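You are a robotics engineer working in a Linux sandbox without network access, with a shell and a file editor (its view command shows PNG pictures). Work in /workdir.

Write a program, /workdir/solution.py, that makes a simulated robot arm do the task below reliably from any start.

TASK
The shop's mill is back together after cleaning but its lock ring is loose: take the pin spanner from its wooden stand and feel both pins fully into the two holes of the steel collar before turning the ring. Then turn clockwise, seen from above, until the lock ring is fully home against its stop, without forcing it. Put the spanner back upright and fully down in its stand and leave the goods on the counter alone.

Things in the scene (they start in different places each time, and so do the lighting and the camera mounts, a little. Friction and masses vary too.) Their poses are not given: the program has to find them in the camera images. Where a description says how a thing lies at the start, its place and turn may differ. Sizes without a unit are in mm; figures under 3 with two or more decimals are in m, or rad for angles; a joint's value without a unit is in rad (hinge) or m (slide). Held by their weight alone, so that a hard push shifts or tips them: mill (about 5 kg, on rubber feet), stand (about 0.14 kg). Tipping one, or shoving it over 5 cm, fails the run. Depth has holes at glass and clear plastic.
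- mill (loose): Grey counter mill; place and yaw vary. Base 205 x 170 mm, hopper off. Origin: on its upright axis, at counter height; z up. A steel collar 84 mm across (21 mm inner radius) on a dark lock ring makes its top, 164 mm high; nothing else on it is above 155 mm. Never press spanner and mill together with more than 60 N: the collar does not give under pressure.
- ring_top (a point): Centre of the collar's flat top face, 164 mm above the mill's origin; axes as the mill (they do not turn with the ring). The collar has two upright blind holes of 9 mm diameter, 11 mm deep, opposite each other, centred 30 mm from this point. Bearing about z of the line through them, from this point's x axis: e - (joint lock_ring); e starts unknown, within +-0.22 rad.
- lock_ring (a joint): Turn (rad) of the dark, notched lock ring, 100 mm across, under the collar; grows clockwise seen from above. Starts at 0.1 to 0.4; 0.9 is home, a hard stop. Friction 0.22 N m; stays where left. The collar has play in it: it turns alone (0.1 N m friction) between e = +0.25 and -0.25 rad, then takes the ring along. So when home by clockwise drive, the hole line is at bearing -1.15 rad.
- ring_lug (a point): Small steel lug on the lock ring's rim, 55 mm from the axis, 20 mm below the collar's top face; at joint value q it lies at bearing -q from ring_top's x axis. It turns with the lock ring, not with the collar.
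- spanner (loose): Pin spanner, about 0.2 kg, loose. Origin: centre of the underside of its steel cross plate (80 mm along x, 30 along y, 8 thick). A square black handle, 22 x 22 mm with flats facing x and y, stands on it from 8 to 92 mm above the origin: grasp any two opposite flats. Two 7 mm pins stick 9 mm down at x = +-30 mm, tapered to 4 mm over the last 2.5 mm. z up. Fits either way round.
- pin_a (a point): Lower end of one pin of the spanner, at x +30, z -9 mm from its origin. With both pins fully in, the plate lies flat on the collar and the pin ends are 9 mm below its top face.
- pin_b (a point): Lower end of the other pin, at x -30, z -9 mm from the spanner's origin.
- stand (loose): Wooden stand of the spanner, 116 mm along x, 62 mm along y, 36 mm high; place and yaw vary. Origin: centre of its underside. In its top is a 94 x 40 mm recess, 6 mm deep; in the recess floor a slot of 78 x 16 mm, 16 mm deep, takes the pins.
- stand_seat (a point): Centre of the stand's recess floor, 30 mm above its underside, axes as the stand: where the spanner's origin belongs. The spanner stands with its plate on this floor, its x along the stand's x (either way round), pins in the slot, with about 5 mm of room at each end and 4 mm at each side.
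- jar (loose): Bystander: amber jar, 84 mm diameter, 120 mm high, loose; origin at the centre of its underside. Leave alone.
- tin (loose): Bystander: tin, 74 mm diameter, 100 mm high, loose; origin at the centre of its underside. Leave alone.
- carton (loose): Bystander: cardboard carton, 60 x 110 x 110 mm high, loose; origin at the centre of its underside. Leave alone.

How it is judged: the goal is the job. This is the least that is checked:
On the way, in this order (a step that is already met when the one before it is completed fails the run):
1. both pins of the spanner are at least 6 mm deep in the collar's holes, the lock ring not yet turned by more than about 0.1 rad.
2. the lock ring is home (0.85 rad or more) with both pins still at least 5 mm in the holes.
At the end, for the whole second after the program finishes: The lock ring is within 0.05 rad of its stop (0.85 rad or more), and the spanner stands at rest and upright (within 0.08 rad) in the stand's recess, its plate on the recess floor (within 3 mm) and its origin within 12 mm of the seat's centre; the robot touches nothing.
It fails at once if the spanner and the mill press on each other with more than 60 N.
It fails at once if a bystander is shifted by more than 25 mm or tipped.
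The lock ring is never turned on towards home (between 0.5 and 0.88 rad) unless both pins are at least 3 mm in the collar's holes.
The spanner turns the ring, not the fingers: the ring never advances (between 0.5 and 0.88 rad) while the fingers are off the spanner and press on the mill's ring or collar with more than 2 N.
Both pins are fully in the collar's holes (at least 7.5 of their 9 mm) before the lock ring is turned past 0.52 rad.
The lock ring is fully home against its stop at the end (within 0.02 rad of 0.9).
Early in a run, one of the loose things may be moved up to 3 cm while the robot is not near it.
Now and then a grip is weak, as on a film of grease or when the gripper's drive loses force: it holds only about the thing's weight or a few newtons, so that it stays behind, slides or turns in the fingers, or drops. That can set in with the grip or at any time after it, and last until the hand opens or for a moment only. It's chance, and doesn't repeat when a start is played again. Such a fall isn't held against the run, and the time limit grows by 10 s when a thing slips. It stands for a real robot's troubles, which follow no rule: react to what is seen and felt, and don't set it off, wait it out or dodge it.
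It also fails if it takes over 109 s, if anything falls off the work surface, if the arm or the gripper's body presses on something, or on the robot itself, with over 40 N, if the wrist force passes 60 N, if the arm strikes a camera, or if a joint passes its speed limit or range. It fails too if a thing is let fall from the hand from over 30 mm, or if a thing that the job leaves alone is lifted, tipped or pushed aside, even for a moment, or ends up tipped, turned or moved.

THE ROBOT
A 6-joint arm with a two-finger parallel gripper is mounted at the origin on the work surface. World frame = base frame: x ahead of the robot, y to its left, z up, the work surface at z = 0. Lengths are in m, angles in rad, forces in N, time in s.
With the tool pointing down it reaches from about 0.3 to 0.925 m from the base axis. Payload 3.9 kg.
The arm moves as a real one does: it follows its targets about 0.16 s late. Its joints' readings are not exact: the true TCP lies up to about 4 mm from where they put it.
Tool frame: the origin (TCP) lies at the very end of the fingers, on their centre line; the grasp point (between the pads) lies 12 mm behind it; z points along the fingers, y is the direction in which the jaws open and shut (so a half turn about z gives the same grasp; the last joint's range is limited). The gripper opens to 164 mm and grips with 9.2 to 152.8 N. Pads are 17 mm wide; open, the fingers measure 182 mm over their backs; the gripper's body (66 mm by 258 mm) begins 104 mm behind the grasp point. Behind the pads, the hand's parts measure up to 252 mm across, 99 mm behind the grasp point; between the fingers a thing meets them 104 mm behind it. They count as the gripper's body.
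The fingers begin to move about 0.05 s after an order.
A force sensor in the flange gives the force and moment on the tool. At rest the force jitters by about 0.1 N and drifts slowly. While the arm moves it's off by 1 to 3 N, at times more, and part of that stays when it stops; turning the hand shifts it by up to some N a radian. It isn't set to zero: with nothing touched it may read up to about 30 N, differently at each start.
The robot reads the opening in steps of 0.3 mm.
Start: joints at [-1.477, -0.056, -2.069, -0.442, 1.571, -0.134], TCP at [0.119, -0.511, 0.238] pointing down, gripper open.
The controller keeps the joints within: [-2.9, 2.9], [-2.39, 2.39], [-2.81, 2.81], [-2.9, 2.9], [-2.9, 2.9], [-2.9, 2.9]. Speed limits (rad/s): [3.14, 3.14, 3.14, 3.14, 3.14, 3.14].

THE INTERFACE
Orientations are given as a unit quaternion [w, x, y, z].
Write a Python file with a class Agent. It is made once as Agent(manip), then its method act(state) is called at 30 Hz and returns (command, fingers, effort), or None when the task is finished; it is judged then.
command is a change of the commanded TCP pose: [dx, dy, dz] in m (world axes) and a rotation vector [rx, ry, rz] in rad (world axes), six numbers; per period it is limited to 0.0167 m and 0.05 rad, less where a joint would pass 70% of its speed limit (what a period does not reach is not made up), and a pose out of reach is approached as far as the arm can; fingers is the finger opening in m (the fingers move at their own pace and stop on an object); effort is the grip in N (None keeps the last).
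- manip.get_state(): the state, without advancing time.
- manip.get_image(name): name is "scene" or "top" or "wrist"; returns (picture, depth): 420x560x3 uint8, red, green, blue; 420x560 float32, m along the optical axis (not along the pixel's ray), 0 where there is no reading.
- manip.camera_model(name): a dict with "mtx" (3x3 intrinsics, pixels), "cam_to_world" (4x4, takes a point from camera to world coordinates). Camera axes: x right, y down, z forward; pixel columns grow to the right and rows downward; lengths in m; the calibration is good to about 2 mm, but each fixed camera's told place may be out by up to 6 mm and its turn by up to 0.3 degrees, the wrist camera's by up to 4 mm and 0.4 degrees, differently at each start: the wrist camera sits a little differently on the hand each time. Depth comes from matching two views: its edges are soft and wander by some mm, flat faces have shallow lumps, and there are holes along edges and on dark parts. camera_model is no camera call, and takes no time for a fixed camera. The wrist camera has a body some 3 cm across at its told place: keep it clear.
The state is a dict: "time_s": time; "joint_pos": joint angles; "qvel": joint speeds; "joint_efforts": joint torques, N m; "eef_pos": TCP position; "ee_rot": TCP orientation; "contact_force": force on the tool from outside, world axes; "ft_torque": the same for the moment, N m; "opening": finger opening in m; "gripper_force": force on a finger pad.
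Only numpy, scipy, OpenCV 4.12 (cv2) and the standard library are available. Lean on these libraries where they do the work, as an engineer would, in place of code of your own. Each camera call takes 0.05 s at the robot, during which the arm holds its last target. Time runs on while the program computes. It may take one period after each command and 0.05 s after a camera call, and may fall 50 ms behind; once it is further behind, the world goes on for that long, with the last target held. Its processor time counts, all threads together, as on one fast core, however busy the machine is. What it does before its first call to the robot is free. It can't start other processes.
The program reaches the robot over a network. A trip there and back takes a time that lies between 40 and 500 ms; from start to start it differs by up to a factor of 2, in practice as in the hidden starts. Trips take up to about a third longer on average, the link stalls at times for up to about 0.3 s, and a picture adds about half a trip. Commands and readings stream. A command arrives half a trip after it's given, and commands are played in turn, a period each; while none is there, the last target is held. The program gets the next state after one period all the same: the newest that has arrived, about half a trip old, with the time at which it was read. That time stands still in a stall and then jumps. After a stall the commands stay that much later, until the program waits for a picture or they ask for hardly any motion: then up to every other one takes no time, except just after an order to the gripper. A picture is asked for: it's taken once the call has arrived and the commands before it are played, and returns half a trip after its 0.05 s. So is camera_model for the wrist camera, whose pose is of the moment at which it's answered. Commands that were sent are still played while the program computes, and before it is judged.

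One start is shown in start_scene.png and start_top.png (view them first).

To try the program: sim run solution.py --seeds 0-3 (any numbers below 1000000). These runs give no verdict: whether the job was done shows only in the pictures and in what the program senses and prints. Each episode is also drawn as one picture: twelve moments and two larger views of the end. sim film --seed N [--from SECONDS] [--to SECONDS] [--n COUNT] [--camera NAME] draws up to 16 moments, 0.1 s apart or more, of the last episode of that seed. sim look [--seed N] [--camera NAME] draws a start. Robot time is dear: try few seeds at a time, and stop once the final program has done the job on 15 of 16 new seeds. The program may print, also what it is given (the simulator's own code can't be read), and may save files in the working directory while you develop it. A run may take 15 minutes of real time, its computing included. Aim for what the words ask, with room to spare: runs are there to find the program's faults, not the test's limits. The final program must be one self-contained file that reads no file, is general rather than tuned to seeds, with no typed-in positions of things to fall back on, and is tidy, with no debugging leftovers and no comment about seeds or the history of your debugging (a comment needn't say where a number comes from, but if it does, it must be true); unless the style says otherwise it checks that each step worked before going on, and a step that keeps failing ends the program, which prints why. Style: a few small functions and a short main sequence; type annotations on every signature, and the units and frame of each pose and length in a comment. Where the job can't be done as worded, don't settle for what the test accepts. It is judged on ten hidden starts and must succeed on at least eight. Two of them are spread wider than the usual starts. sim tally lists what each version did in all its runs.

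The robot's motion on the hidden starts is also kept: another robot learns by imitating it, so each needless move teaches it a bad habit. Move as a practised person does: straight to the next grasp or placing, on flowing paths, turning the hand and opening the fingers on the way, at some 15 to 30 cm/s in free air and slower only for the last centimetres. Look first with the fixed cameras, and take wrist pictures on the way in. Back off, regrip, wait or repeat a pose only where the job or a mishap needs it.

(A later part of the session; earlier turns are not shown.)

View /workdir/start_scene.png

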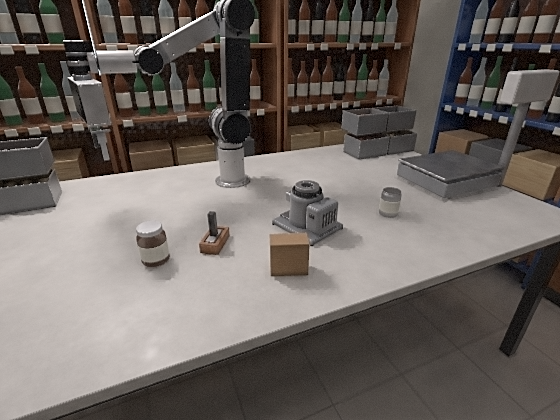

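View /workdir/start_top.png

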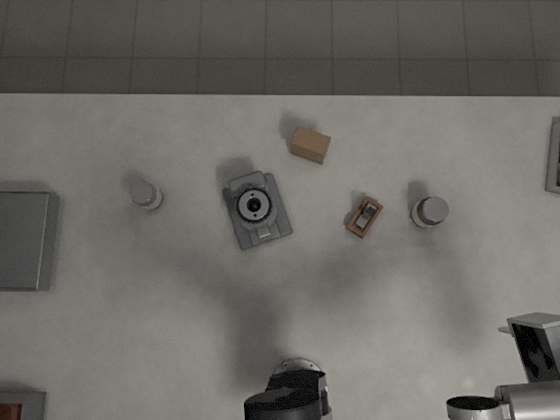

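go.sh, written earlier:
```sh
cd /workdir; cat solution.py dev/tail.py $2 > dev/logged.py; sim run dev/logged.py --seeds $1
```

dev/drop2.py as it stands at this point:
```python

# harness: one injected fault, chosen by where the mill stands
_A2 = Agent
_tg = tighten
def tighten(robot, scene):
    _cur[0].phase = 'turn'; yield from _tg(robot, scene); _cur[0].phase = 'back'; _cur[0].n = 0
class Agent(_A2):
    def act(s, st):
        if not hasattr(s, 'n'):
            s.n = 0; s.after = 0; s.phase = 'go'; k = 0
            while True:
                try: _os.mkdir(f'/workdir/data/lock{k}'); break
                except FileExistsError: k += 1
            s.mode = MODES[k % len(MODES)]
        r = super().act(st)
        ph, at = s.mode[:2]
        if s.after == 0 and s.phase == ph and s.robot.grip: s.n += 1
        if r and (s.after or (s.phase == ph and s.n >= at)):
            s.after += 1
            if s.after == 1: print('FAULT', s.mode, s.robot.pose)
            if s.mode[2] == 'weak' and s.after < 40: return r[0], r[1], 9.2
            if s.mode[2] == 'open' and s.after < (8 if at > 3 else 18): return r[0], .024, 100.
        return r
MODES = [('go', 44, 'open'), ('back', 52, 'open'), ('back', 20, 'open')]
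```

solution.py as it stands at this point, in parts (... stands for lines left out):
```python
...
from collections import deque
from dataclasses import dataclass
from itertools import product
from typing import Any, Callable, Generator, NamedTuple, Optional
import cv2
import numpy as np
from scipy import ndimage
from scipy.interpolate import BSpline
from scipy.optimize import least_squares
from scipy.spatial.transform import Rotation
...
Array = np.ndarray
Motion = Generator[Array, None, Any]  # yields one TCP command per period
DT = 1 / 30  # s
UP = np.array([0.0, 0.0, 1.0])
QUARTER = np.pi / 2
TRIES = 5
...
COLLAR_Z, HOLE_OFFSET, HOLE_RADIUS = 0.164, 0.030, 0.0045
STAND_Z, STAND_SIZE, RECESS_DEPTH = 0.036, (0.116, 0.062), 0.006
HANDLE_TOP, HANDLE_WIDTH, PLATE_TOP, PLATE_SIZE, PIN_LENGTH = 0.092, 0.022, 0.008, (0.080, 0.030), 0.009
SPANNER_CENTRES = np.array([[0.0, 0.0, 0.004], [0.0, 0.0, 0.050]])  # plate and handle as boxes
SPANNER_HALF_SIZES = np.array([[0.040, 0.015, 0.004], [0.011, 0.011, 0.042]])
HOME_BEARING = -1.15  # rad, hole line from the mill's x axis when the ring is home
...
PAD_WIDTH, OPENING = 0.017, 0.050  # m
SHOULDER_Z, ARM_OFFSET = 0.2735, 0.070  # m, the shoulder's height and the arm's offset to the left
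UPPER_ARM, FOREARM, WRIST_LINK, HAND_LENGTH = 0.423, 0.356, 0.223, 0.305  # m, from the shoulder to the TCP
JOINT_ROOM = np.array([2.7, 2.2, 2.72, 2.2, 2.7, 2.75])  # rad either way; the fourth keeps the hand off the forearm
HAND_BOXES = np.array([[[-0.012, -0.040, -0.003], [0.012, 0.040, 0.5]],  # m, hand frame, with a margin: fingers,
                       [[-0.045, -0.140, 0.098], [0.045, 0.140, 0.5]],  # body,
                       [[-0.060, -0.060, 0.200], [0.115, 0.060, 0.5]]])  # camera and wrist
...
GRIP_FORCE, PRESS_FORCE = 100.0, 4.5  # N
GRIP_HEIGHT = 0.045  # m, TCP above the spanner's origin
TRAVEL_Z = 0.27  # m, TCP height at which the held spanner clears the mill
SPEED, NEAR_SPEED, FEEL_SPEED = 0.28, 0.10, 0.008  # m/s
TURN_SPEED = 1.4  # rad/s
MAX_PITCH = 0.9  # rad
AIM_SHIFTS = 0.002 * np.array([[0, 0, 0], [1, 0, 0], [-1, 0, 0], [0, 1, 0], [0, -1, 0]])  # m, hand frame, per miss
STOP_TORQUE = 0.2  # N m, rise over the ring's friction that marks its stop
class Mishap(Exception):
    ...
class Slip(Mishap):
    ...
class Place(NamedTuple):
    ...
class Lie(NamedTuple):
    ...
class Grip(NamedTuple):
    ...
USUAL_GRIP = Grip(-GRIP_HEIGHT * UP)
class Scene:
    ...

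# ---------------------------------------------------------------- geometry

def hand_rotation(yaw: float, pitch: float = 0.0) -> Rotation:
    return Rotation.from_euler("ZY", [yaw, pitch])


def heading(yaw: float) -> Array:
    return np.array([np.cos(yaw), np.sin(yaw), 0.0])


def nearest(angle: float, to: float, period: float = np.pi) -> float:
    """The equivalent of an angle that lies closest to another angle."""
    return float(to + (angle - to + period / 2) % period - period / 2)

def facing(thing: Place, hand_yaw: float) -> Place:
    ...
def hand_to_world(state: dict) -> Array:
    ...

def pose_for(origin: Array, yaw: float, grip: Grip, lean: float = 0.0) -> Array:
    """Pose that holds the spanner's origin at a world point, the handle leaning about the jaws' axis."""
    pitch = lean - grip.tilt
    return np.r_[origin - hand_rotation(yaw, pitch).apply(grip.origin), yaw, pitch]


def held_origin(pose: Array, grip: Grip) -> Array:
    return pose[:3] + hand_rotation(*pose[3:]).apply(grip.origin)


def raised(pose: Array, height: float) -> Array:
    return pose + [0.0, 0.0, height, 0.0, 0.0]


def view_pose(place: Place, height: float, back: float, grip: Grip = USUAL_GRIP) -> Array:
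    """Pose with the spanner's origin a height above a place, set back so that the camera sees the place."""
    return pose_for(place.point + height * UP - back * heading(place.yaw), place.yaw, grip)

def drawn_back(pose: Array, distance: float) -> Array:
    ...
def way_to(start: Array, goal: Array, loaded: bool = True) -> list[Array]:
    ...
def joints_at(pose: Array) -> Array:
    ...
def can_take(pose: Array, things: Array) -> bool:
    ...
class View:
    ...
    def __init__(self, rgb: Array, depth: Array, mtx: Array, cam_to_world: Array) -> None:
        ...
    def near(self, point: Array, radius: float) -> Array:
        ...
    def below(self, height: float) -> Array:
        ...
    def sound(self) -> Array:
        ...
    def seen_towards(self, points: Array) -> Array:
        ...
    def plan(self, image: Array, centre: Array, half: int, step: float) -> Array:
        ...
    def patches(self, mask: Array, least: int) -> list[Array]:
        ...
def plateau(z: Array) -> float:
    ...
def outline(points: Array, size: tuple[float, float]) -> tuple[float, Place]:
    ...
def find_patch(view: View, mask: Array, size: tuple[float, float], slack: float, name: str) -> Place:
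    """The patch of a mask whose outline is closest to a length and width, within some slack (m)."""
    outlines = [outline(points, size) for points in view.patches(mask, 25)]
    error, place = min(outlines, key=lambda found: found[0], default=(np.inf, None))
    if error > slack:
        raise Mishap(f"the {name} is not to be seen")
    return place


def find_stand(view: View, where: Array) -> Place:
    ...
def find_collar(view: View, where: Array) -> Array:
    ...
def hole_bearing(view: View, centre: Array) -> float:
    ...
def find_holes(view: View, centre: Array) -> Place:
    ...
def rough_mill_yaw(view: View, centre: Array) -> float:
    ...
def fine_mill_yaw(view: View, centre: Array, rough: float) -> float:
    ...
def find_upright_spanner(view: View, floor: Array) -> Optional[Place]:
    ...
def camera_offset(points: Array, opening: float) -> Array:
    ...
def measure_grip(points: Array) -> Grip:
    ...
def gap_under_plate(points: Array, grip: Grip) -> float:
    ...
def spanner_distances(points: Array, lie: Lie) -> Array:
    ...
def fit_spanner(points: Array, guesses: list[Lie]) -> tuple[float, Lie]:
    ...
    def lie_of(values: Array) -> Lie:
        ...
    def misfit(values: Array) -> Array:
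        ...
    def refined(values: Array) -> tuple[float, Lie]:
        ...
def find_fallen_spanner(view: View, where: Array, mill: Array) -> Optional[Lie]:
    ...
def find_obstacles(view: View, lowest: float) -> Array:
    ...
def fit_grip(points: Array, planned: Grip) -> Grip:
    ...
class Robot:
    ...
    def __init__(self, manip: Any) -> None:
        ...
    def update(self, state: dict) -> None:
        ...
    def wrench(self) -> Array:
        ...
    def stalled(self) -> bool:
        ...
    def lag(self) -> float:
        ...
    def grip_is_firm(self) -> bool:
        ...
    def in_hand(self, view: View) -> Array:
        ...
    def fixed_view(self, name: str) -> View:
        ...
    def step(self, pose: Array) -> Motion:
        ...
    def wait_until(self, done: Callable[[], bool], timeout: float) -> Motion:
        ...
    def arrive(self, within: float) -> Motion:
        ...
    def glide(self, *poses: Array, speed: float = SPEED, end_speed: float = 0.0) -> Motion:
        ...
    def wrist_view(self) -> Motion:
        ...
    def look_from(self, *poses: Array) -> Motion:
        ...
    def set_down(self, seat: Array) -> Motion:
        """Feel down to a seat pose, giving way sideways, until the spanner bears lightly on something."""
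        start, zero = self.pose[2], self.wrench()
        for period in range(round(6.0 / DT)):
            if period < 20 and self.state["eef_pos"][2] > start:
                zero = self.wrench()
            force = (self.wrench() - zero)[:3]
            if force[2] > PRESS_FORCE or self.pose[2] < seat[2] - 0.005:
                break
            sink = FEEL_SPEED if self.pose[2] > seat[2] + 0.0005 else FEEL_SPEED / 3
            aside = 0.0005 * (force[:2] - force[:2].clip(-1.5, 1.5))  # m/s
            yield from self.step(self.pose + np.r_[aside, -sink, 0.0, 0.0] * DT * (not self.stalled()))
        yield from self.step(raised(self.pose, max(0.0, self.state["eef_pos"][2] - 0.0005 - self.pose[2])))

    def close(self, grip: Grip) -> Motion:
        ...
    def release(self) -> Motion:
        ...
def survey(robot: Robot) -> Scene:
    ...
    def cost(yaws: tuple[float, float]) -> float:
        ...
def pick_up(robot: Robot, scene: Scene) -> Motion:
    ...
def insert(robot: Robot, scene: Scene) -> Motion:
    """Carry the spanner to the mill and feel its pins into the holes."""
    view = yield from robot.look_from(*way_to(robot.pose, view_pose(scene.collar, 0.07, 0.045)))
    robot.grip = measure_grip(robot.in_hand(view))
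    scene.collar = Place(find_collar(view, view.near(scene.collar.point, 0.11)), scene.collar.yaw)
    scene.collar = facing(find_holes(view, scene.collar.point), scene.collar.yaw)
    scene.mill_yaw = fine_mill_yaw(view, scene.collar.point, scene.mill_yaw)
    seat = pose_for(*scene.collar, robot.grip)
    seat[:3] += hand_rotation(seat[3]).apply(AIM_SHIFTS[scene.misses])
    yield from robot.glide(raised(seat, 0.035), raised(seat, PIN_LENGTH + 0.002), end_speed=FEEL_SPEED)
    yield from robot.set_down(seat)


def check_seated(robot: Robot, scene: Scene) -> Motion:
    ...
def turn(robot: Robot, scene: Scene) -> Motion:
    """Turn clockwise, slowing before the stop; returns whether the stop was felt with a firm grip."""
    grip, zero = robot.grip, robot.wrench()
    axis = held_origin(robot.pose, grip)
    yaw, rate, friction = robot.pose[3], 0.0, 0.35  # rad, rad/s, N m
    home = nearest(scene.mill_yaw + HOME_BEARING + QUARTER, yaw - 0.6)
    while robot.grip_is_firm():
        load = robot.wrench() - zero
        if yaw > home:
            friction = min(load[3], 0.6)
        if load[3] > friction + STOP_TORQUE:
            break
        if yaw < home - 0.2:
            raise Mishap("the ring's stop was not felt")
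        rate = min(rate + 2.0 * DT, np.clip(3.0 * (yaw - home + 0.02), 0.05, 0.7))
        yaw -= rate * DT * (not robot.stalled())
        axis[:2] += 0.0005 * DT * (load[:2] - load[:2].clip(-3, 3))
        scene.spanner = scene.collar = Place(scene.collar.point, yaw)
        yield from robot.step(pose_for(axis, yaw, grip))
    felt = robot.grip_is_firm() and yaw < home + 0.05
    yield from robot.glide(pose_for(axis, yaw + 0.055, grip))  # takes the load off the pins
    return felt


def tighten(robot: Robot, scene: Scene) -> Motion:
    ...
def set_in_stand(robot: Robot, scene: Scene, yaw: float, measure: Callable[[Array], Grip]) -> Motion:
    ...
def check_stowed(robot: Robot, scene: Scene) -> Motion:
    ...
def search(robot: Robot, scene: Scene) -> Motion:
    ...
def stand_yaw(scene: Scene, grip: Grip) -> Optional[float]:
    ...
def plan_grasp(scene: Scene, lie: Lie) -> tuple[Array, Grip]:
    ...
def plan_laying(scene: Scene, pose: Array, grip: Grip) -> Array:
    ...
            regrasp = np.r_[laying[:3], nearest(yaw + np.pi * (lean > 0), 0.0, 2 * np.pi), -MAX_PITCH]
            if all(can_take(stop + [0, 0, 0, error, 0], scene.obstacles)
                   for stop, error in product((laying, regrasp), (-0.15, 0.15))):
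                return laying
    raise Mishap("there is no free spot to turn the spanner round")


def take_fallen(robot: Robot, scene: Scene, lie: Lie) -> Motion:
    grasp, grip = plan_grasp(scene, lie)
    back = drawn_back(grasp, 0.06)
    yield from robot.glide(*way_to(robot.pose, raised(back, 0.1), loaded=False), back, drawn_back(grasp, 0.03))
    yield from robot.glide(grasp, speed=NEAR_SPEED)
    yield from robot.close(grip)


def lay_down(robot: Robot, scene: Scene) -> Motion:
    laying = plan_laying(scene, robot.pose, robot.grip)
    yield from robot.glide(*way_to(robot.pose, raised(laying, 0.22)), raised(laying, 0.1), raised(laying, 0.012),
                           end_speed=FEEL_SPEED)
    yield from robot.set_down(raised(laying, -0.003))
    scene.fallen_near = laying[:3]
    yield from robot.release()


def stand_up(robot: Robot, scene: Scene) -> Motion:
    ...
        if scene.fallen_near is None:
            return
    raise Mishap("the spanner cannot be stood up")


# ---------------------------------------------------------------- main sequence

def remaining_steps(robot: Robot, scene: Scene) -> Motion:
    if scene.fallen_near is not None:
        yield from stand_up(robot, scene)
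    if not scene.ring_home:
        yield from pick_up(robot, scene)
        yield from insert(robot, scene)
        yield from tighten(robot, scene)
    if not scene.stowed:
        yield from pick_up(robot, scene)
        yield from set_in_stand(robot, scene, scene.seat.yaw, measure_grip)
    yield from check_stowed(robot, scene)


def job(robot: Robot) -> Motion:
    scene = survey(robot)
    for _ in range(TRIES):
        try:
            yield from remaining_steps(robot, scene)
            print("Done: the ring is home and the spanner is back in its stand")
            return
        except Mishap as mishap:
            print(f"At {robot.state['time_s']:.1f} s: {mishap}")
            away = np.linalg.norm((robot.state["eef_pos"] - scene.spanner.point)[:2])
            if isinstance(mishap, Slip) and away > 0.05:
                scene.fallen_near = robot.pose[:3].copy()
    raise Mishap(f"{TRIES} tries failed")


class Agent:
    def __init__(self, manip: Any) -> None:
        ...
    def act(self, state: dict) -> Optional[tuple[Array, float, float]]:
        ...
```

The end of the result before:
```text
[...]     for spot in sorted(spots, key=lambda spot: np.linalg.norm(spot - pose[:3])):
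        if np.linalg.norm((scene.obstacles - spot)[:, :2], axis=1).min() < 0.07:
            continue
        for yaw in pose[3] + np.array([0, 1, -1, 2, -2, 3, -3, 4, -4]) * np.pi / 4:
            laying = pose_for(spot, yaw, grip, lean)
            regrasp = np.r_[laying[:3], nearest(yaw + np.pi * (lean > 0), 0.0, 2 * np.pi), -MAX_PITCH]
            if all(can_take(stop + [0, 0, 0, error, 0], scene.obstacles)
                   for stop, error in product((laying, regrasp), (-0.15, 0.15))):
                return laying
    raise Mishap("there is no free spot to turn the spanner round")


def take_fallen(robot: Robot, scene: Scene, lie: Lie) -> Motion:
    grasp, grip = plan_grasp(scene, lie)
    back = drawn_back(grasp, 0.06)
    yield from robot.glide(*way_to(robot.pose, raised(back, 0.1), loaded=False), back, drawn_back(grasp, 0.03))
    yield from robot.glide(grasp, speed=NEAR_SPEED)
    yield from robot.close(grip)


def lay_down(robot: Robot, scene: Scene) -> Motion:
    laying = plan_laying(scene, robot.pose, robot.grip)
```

```bash
cd /workdir; python3 - <<'E'
s=open('solution.py').read()
def rep(a,b,n=1):
    global s
    assert s.count(a)==n,(a,s.count(a))
    s=s.replace(a,b)
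rep('''            if force[2] > PRESS_FORCE or self.pose[2] < seat[2] - 0.005:
                break
            sink = FEEL_SPEED if self.pose[2] > seat[2] + 0.0005 else FEEL_SPEED / 3
''','''            short = self.state["eef_pos"][2] > seat[2] + 0.003  # a tapered pin may need a firmer push
            if force[2] > PRESS_FORCE * (3 if short else 1) or self.pose[2] < seat[2] - 0.005:
                break
            sink = FEEL_SPEED if self.pose[2] > seat[2] + 0.0005 and force[2] < PRESS_FORCE else FEEL_SPEED / 3
''')
rep("                zero = self.wrench()\n","                zero = self.wrench()  # the readings are still those of free air\n")
rep('''        yield from self.step(raised(self.pose, max(0.0, self.state["eef_pos"][2] - 0.0005 - self.pose[2])))
''','''        overshoot = self.state["eef_pos"][2] - self.pose[2]
        yield from self.step(raised(self.pose, max(0.0, overshoot - 0.0005)))
''')
rep("TRIES = 5","TRIES = 6")
rep("AIM_SHIFTS[scene.misses]","AIM_SHIFTS[scene.misses % len(AIM_SHIFTS)]")
rep("lie: Lie) -> Motion:\n",'lie: Lie) -> Motion:\n    """Take the spanner by the handle from its world pose, coming in along the fingers."""\n')
rep("def lay_down(robot: Robot, scene: Scene) -> Motion:\n",'def lay_down(robot: Robot, scene: Scene) -> Motion:\n    """Lay the held spanner on the counter, turned so that it can be taken at a slant."""\n')
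rep("def remaining_steps(robot: Robot, scene: Scene) -> Motion:\n",'def remaining_steps(robot: Robot, scene: Scene) -> Motion:\n    """Do what is still to be done; each step raises a Mishap if its check fails."""\n')
rep("def job(robot: Robot) -> Motion:\n",'def job(robot: Robot) -> Motion:\n    """Look, then work through the steps, taking them up again after a mishap."""\n')
rep('''def held_origin(pose: Array, grip: Grip) -> Array:
''','''def held_origin(pose: Array, grip: Grip) -> Array:
    """World point of the held spanner's origin at a pose."""
''')
rep('''def raised(pose: Array, height: float) -> Array:
''','''def raised(pose: Array, height: float) -> Array:
    """A pose moved up along the world's z."""
''')
rep('''def heading(yaw: float) -> Array:
''','''def heading(yaw: float) -> Array:
    """Level unit vector (world) at a yaw."""
''')
rep("    axis = held_origin(robot.pose, grip)\n","    axis = held_origin(robot.pose, grip)  # m, world\n")
rep("+ QUARTER, yaw - 0.6)\n","+ QUARTER, yaw - 0.6)  # rad, the hand's yaw at the stop\n")
open('solution.py','w').write(s)
E
cat > dev/t8.py <<'E'
import sys,pickle,glob;sys.path.insert(0,'/workdir')
from solution import *
import solution
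f=solution.outline;E=[]
def g(p,s):
    r=f(p,s);E.append((s,round(r[0]*1e3)));return r
solution.outline=g
for fn in sorted(glob.glob('data/r_*')):
    log,pics=pickle.load(open(fn,'rb'));E.clear()
    class F: fixed_view=lambda s,n:View(*pics[0][:4])
    sc=survey(F());a=sorted(e for s,e in E if s==STAND_SIZE)[:2];b=sorted(e for s,e in E if s!=STAND_SIZE)[:2]
    print(a,b,end=' | ')
E
python3 dev/t8.py
cat > dev/miss.py <<'E'

_fh = find_holes
def find_holes(v, c):
    r = _fh(v, c); a = _cur[0]
    if not hasattr(a, 'off'):
        k = 0
        while True:
            try: _os.mkdir(f'/workdir/data/lock{k}'); break
            except FileExistsError: k += 1
        a.off = [(.002, 0, 0), (0, .0022, 0), (.003, .003, 0)][k]; print('FAULT aim', a.off)
        return Place(r.point + a.off, r.yaw)
    return r
E
rmdir data/lock*; bash dev/go.sh 24-26 dev/miss.py
```

```text
[2, 46] [7] | [5, 50] [9] | [2, 24] [9] | [2, 52] [4, 70] | [2, 44] [11, 68] | [2, 51] [8] | [5, 48] [7] | [1, 48] [7, 52] | [6, 32] [7] | [3, 51] [6] | [3, 36] [0, 62] | [4, 34] [4] | [7, 23] [8] | [3, 56] [5] | [4, 48] [7] | [5, 15] [2] | [2, 55] [10] | [4, 55] [2, 71] | [1, 51] [7] | [3, 51] [4] | [0, 56] [4, 67] | [6, 47] [10, 55] | [4, 56] [5, 48] | [4, 40] [7] | [0, 56] [4, 67] | [2, 5] [10] | [4, 46] [2] | [3, 54] [7] | [2, 51] [5, 74] | [1, 49] [8, 68] | seed 24: ran (26.94 s, 0.37 s of it while the program computed)
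  peaks (forces smoothed over 0.04 s; joint_speed as a share of its limit): {'wrist_N': 21.73, 'joint_speed': 0.31}
  printed:
    FAULT aim (0.003, 0.003, 0)
      gap_under_plate 7.62 mm, grip [ -0.2965   0.     -44.5982] 0.00
    At 10.4 s: the pins are not fully in the holes
      gap_under_plate 0.22 mm, grip [ -0.322    0.     -44.4707] 0.00
      turn felt True target beyond home 0.080 mill yaw 0.01 [ 0.4418 -0.1525  0.1611]
      upright [ 0.7955 -0.8057 -0.2517]
    Done: the ring is home and the spanner is back in its stand
    LOG r_cb1a
seed 25: ran (23.78 s, 0.53 s of it while the program computed)
  peaks (forces smoothed over 0.04 s; joint_speed as a share of its limit): {'wrist_N': 15.98, 'joint_speed': 0.56}
  printed:
    FAULT aim (0.002, 0, 0)
      gap_under_plate -0.10 mm, grip [ -1.1202   0.     -44.8055] 0.00
      turn felt True target beyond home 0.068 mill yaw -0.11 [0.4887 0.0389 0.1624]
      upright [ 0.2866  0.8194 -0.1796]
    Done: the ring is home and the spanner is back in its stand
    LOG r_4aae
seed 26: ran (25.63 s, 0.39 s of it while the program computed)
  peaks (forces smoothed over 0.04 s; joint_speed as a share of its limit): {'wrist_N': 11.1, 'joint_speed': 0.3}
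  printed:
    FAULT aim (0, 0.0022, 0)
      gap_under_plate -0.04 mm, grip [ -1.3563   0.     -44.5612] 0.00
      turn felt True target beyond home 0.064 mill yaw 0.19 [0.5478 0.2723 0.1632]
      upright [ 1.9066  0.4573 -0.3972]
    Done: the ring is home and the spanner is back in its stand
    LOG r_74af
seed 24 drawn, picture: /workdir/pics/film_49_24.png
seed 25 drawn, picture: /workdir/pics/film_49_25.png
seed 26 drawn, picture: /workdir/pics/film_49_26.png
3 run
```

```bash
cd /workdir; cat > dev/t8.py <<'E'
import sys,pickle,glob;sys.path.insert(0,'/workdir')
from solution import *
for fn in sorted(glob.glob('data/r_*')):
    log,pics=pickle.load(open(fn,'rb'));v=View(*pics[0][:4]);reach=v.near(np.zeros(3),.9)&~v.near(np.zeros(3),.2)
    o=[]
    for p in v.patches(reach&v.wood&(abs(v.height-STAND_Z)<.012),25):
        e,pl=outline(p,STAND_SIZE)
        if e<.035: n=v.near(pl.point,.04);o.append((round(e*1e3),len(p),round(np.mean(v.wood[n]&(v.height[n]>.08)),2).item()))
    print(sorted(o),end=' ')
E
python3 dev/t8.py
```

```text
[(2, 337, 0.0)] [(5, 314, 0.0)] [(2, 379, 0.01), (24, 86, 0.51)] [(2, 398, 0.03)] [(2, 353, 0.03)] [(2, 403, 0.0)] [(5, 426, 0.0)] [(1, 338, 0.01)] [(6, 349, 0.01), (32, 81, 0.54)] [(4, 279, 0.0)] [(3, 375, 0.01)] [(3, 353, 0.0)] [(4, 346, 0.0), (34, 60, 0.58)] [(7, 411, 0.01), (23, 77, 0.52)] [(3, 368, 0.01)] [(4, 418, 0.02)] [(5, 401, 0.01), (15, 81, 0.54)] [(5, 437, 0.0)] [(2, 395, 0.0)] [(4, 336, 0.0)] [(1, 325, 0.0)] [(3, 383, 0.0)] [(0, 342, 0.0)] [(6, 307, 0.01)] [(4, 336, 0.0)] [(4, 388, 0.02)] [(0, 342, 0.0)] [(2, 417, 0.01), (5, 70, 0.55)] [(5, 380, 0.0)] [(4, 358, 0.02)] [(3, 364, 0.0)] [(2, 399, 0.0)] [(1, 345, 0.02)]
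```

```bash
cd /workdir; python3 - <<'E'
s=open('solution.py').read()
a="view.patches(mask, 25)]"
assert s.count(a)==1
s=s.replace(a,"view.patches(mask, 150)]  # a side face gives fewer pixels")
open('solution.py','w').write(s)
E
awk 'length>120{print FILENAME": "FNR}' solution.py; sim run solution.py --seeds 100-107
```

```text
seed 100: ran (23.65 s, 0.23 s of it while the program computed)
  peaks (forces smoothed over 0.04 s; joint_speed as a share of its limit): {'wrist_N': 16.26, 'joint_speed': 0.33}
  printed:
    Done: the ring is home and the spanner is back in its stand
seed 101: ran (25.72 s, 0.14 s of it while the program computed)
  peaks (forces smoothed over 0.04 s; joint_speed as a share of its limit): {'wrist_N': 16.11, 'joint_speed': 0.26}
  printed:
    Done: the ring is home and the spanner is back in its stand
seed 102: ran (22.28 s, 0.32 s of it while the program computed)
  peaks (forces smoothed over 0.04 s; joint_speed as a share of its limit): {'wrist_N': 16.05, 'joint_speed': 0.56}
  printed:
    Done: the ring is home and the spanner is back in its stand
seed 103: ran (24.93 s, 0.45 s of it while the program computed)
  peaks (forces smoothed over 0.04 s; joint_speed as a share of its limit): {'wrist_N': 13.24, 'joint_speed': 0.33}
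  printed:
    Done: the ring is home and the spanner is back in its stand
seed 104: ran (24.09 s, 0.18 s of it while the program computed)
  peaks (forces smoothed over 0.04 s; joint_speed as a share of its limit): {'wrist_N': 18.77, 'joint_speed': 0.47}
  printed:
    Done: the ring is home and the spanner is back in its stand
seed 105: ran (23.53 s, 0.2 s of it while the program computed)
  peaks (forces smoothed over 0.04 s; joint_speed as a share of its limit): {'wrist_N': 13.78, 'joint_speed': 0.41}
  printed:
    Done: the ring is home and the spanner is back in its stand
seed 106: ran (25.2 s, 0.19 s of it while the program computed)
  peaks (forces smoothed over 0.04 s; joint_speed as a share of its limit): {'wrist_N': 16.21, 'joint_speed': 0.34}
  printed:
    Done: the ring is home and the spanner is back in its stand
seed 107: ran (28.71 s, 0.18 s of it while the program computed)
  peaks (forces smoothed over 0.04 s; joint_speed as a share of its limit): {'wrist_N': 9.13, 'joint_speed': 0.32}
  printed:
    Taking a fresh hold on the spanner
    Taking a fresh hold on the spanner
    Done: the ring is home and the spanner is back in its stand
seed 100 drawn, picture: /workdir/pics/film_57_100.png
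seed 101 drawn, picture: /workdir/pics/film_57_101.png
seed 102 drawn, picture: /workdir/pics/film_57_102.png
seed 103 drawn, picture: /workdir/pics/film_57_103.png
seed 104 drawn, picture: /workdir/pics/film_57_104.png
seed 105 drawn, picture: /workdir/pics/film_57_105.png
seed 106 drawn, picture: /workdir/pics/film_57_106.png
seed 107 drawn, picture: /workdir/pics/film_57_107.png
8 run
```

View /workdir/pics/film_57_107.png

```bash
cd /workdir; sim run solution.py --seeds 108-115
```

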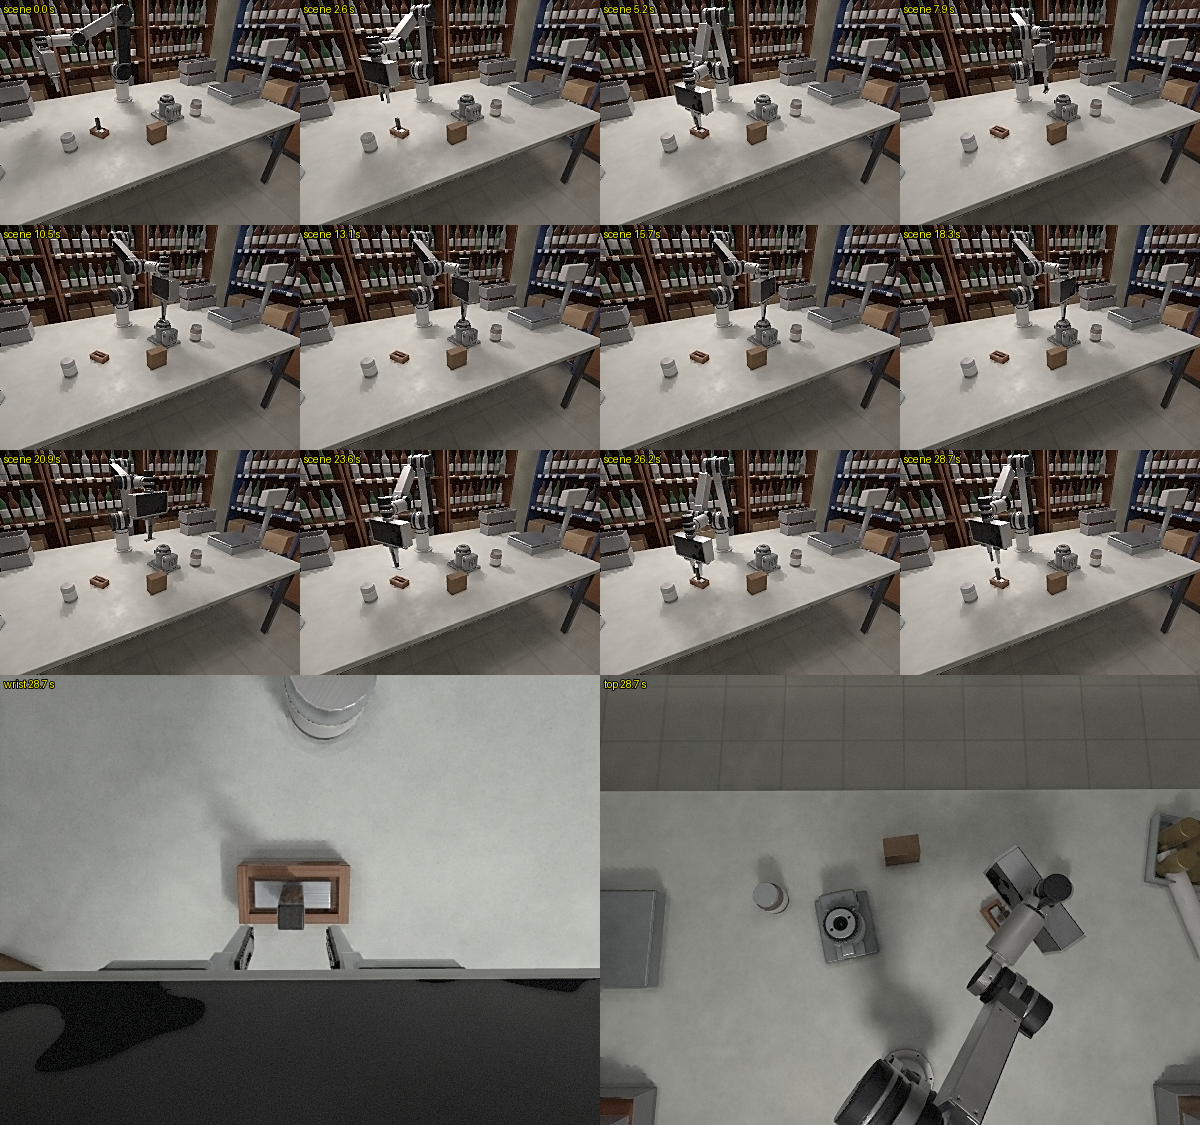

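```text
seed 108: ran (23.77 s, 0.38 s of it while the program computed)
  peaks (forces smoothed over 0.04 s; joint_speed as a share of its limit): {'wrist_N': 49.08, 'joint_speed': 0.3}
  printed:
    Done: the ring is home and the spanner is back in its stand
seed 109: ran (24.34 s, 0.18 s of it while the program computed)
  peaks (forces smoothed over 0.04 s; joint_speed as a share of its limit): {'wrist_N': 15.52, 'joint_speed': 0.3}
  printed:
    Done: the ring is home and the spanner is back in its stand
seed 110: ran (22.62 s, 0.24 s of it while the program computed)
  peaks (forces smoothed over 0.04 s; joint_speed as a share of its limit): {'wrist_N': 14.21, 'joint_speed': 0.34}
  printed:
    Done: the ring is home and the spanner is back in its stand
seed 111: ran (25.75 s, 0.19 s of it while the program computed)
  peaks (forces smoothed over 0.04 s; joint_speed as a share of its limit): {'wrist_N': 11.67, 'joint_speed': 0.42}
  printed:
    Done: the ring is home and the spanner is back in its stand
seed 112: ran (23.25 s, 0.54 s of it while the program computed)
  peaks (forces smoothed over 0.04 s; joint_speed as a share of its limit): {'wrist_N': 15.53, 'joint_speed': 0.46}
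  printed:
    Done: the ring is home and the spanner is back in its stand
seed 113: ran (23.47 s, 0.27 s of it while the program computed)
  peaks (forces smoothed over 0.04 s; joint_speed as a share of its limit): {'wrist_N': 19.83, 'joint_speed': 0.35}
  printed:
    Done: the ring is home and the spanner is back in its stand
seed 114: ran (24.59 s, 0.28 s of it while the program computed)
  peaks (forces smoothed over 0.04 s; joint_speed as a share of its limit): {'wrist_N': 15.28, 'joint_speed': 0.28}
  printed:
    Done: the ring is home and the spanner is back in its stand
seed 115: ran (25.17 s, 0.43 s of it while the program computed)
  peaks (forces smoothed over 0.04 s; joint_speed as a share of its limit): {'wrist_N': 21.4, 'joint_speed': 0.31}
  printed:
    Done: the ring is home and the spanner is back in its stand
seed 108 drawn, picture: /workdir/pics/film_65_108.png
seed 109 drawn, picture: /workdir/pics/film_65_109.png
seed 110 drawn, picture: /workdir/pics/film_65_110.png
seed 111 drawn, picture: /workdir/pics/film_65_111.png
seed 112 drawn, picture: /workdir/pics/film_65_112.png
seed 113 drawn, picture: /workdir/pics/film_65_113.png
seed 114 drawn, picture: /workdir/pics/film_65_114.png
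seed 115 drawn, picture: /workdir/pics/film_65_115.png
8 run
```

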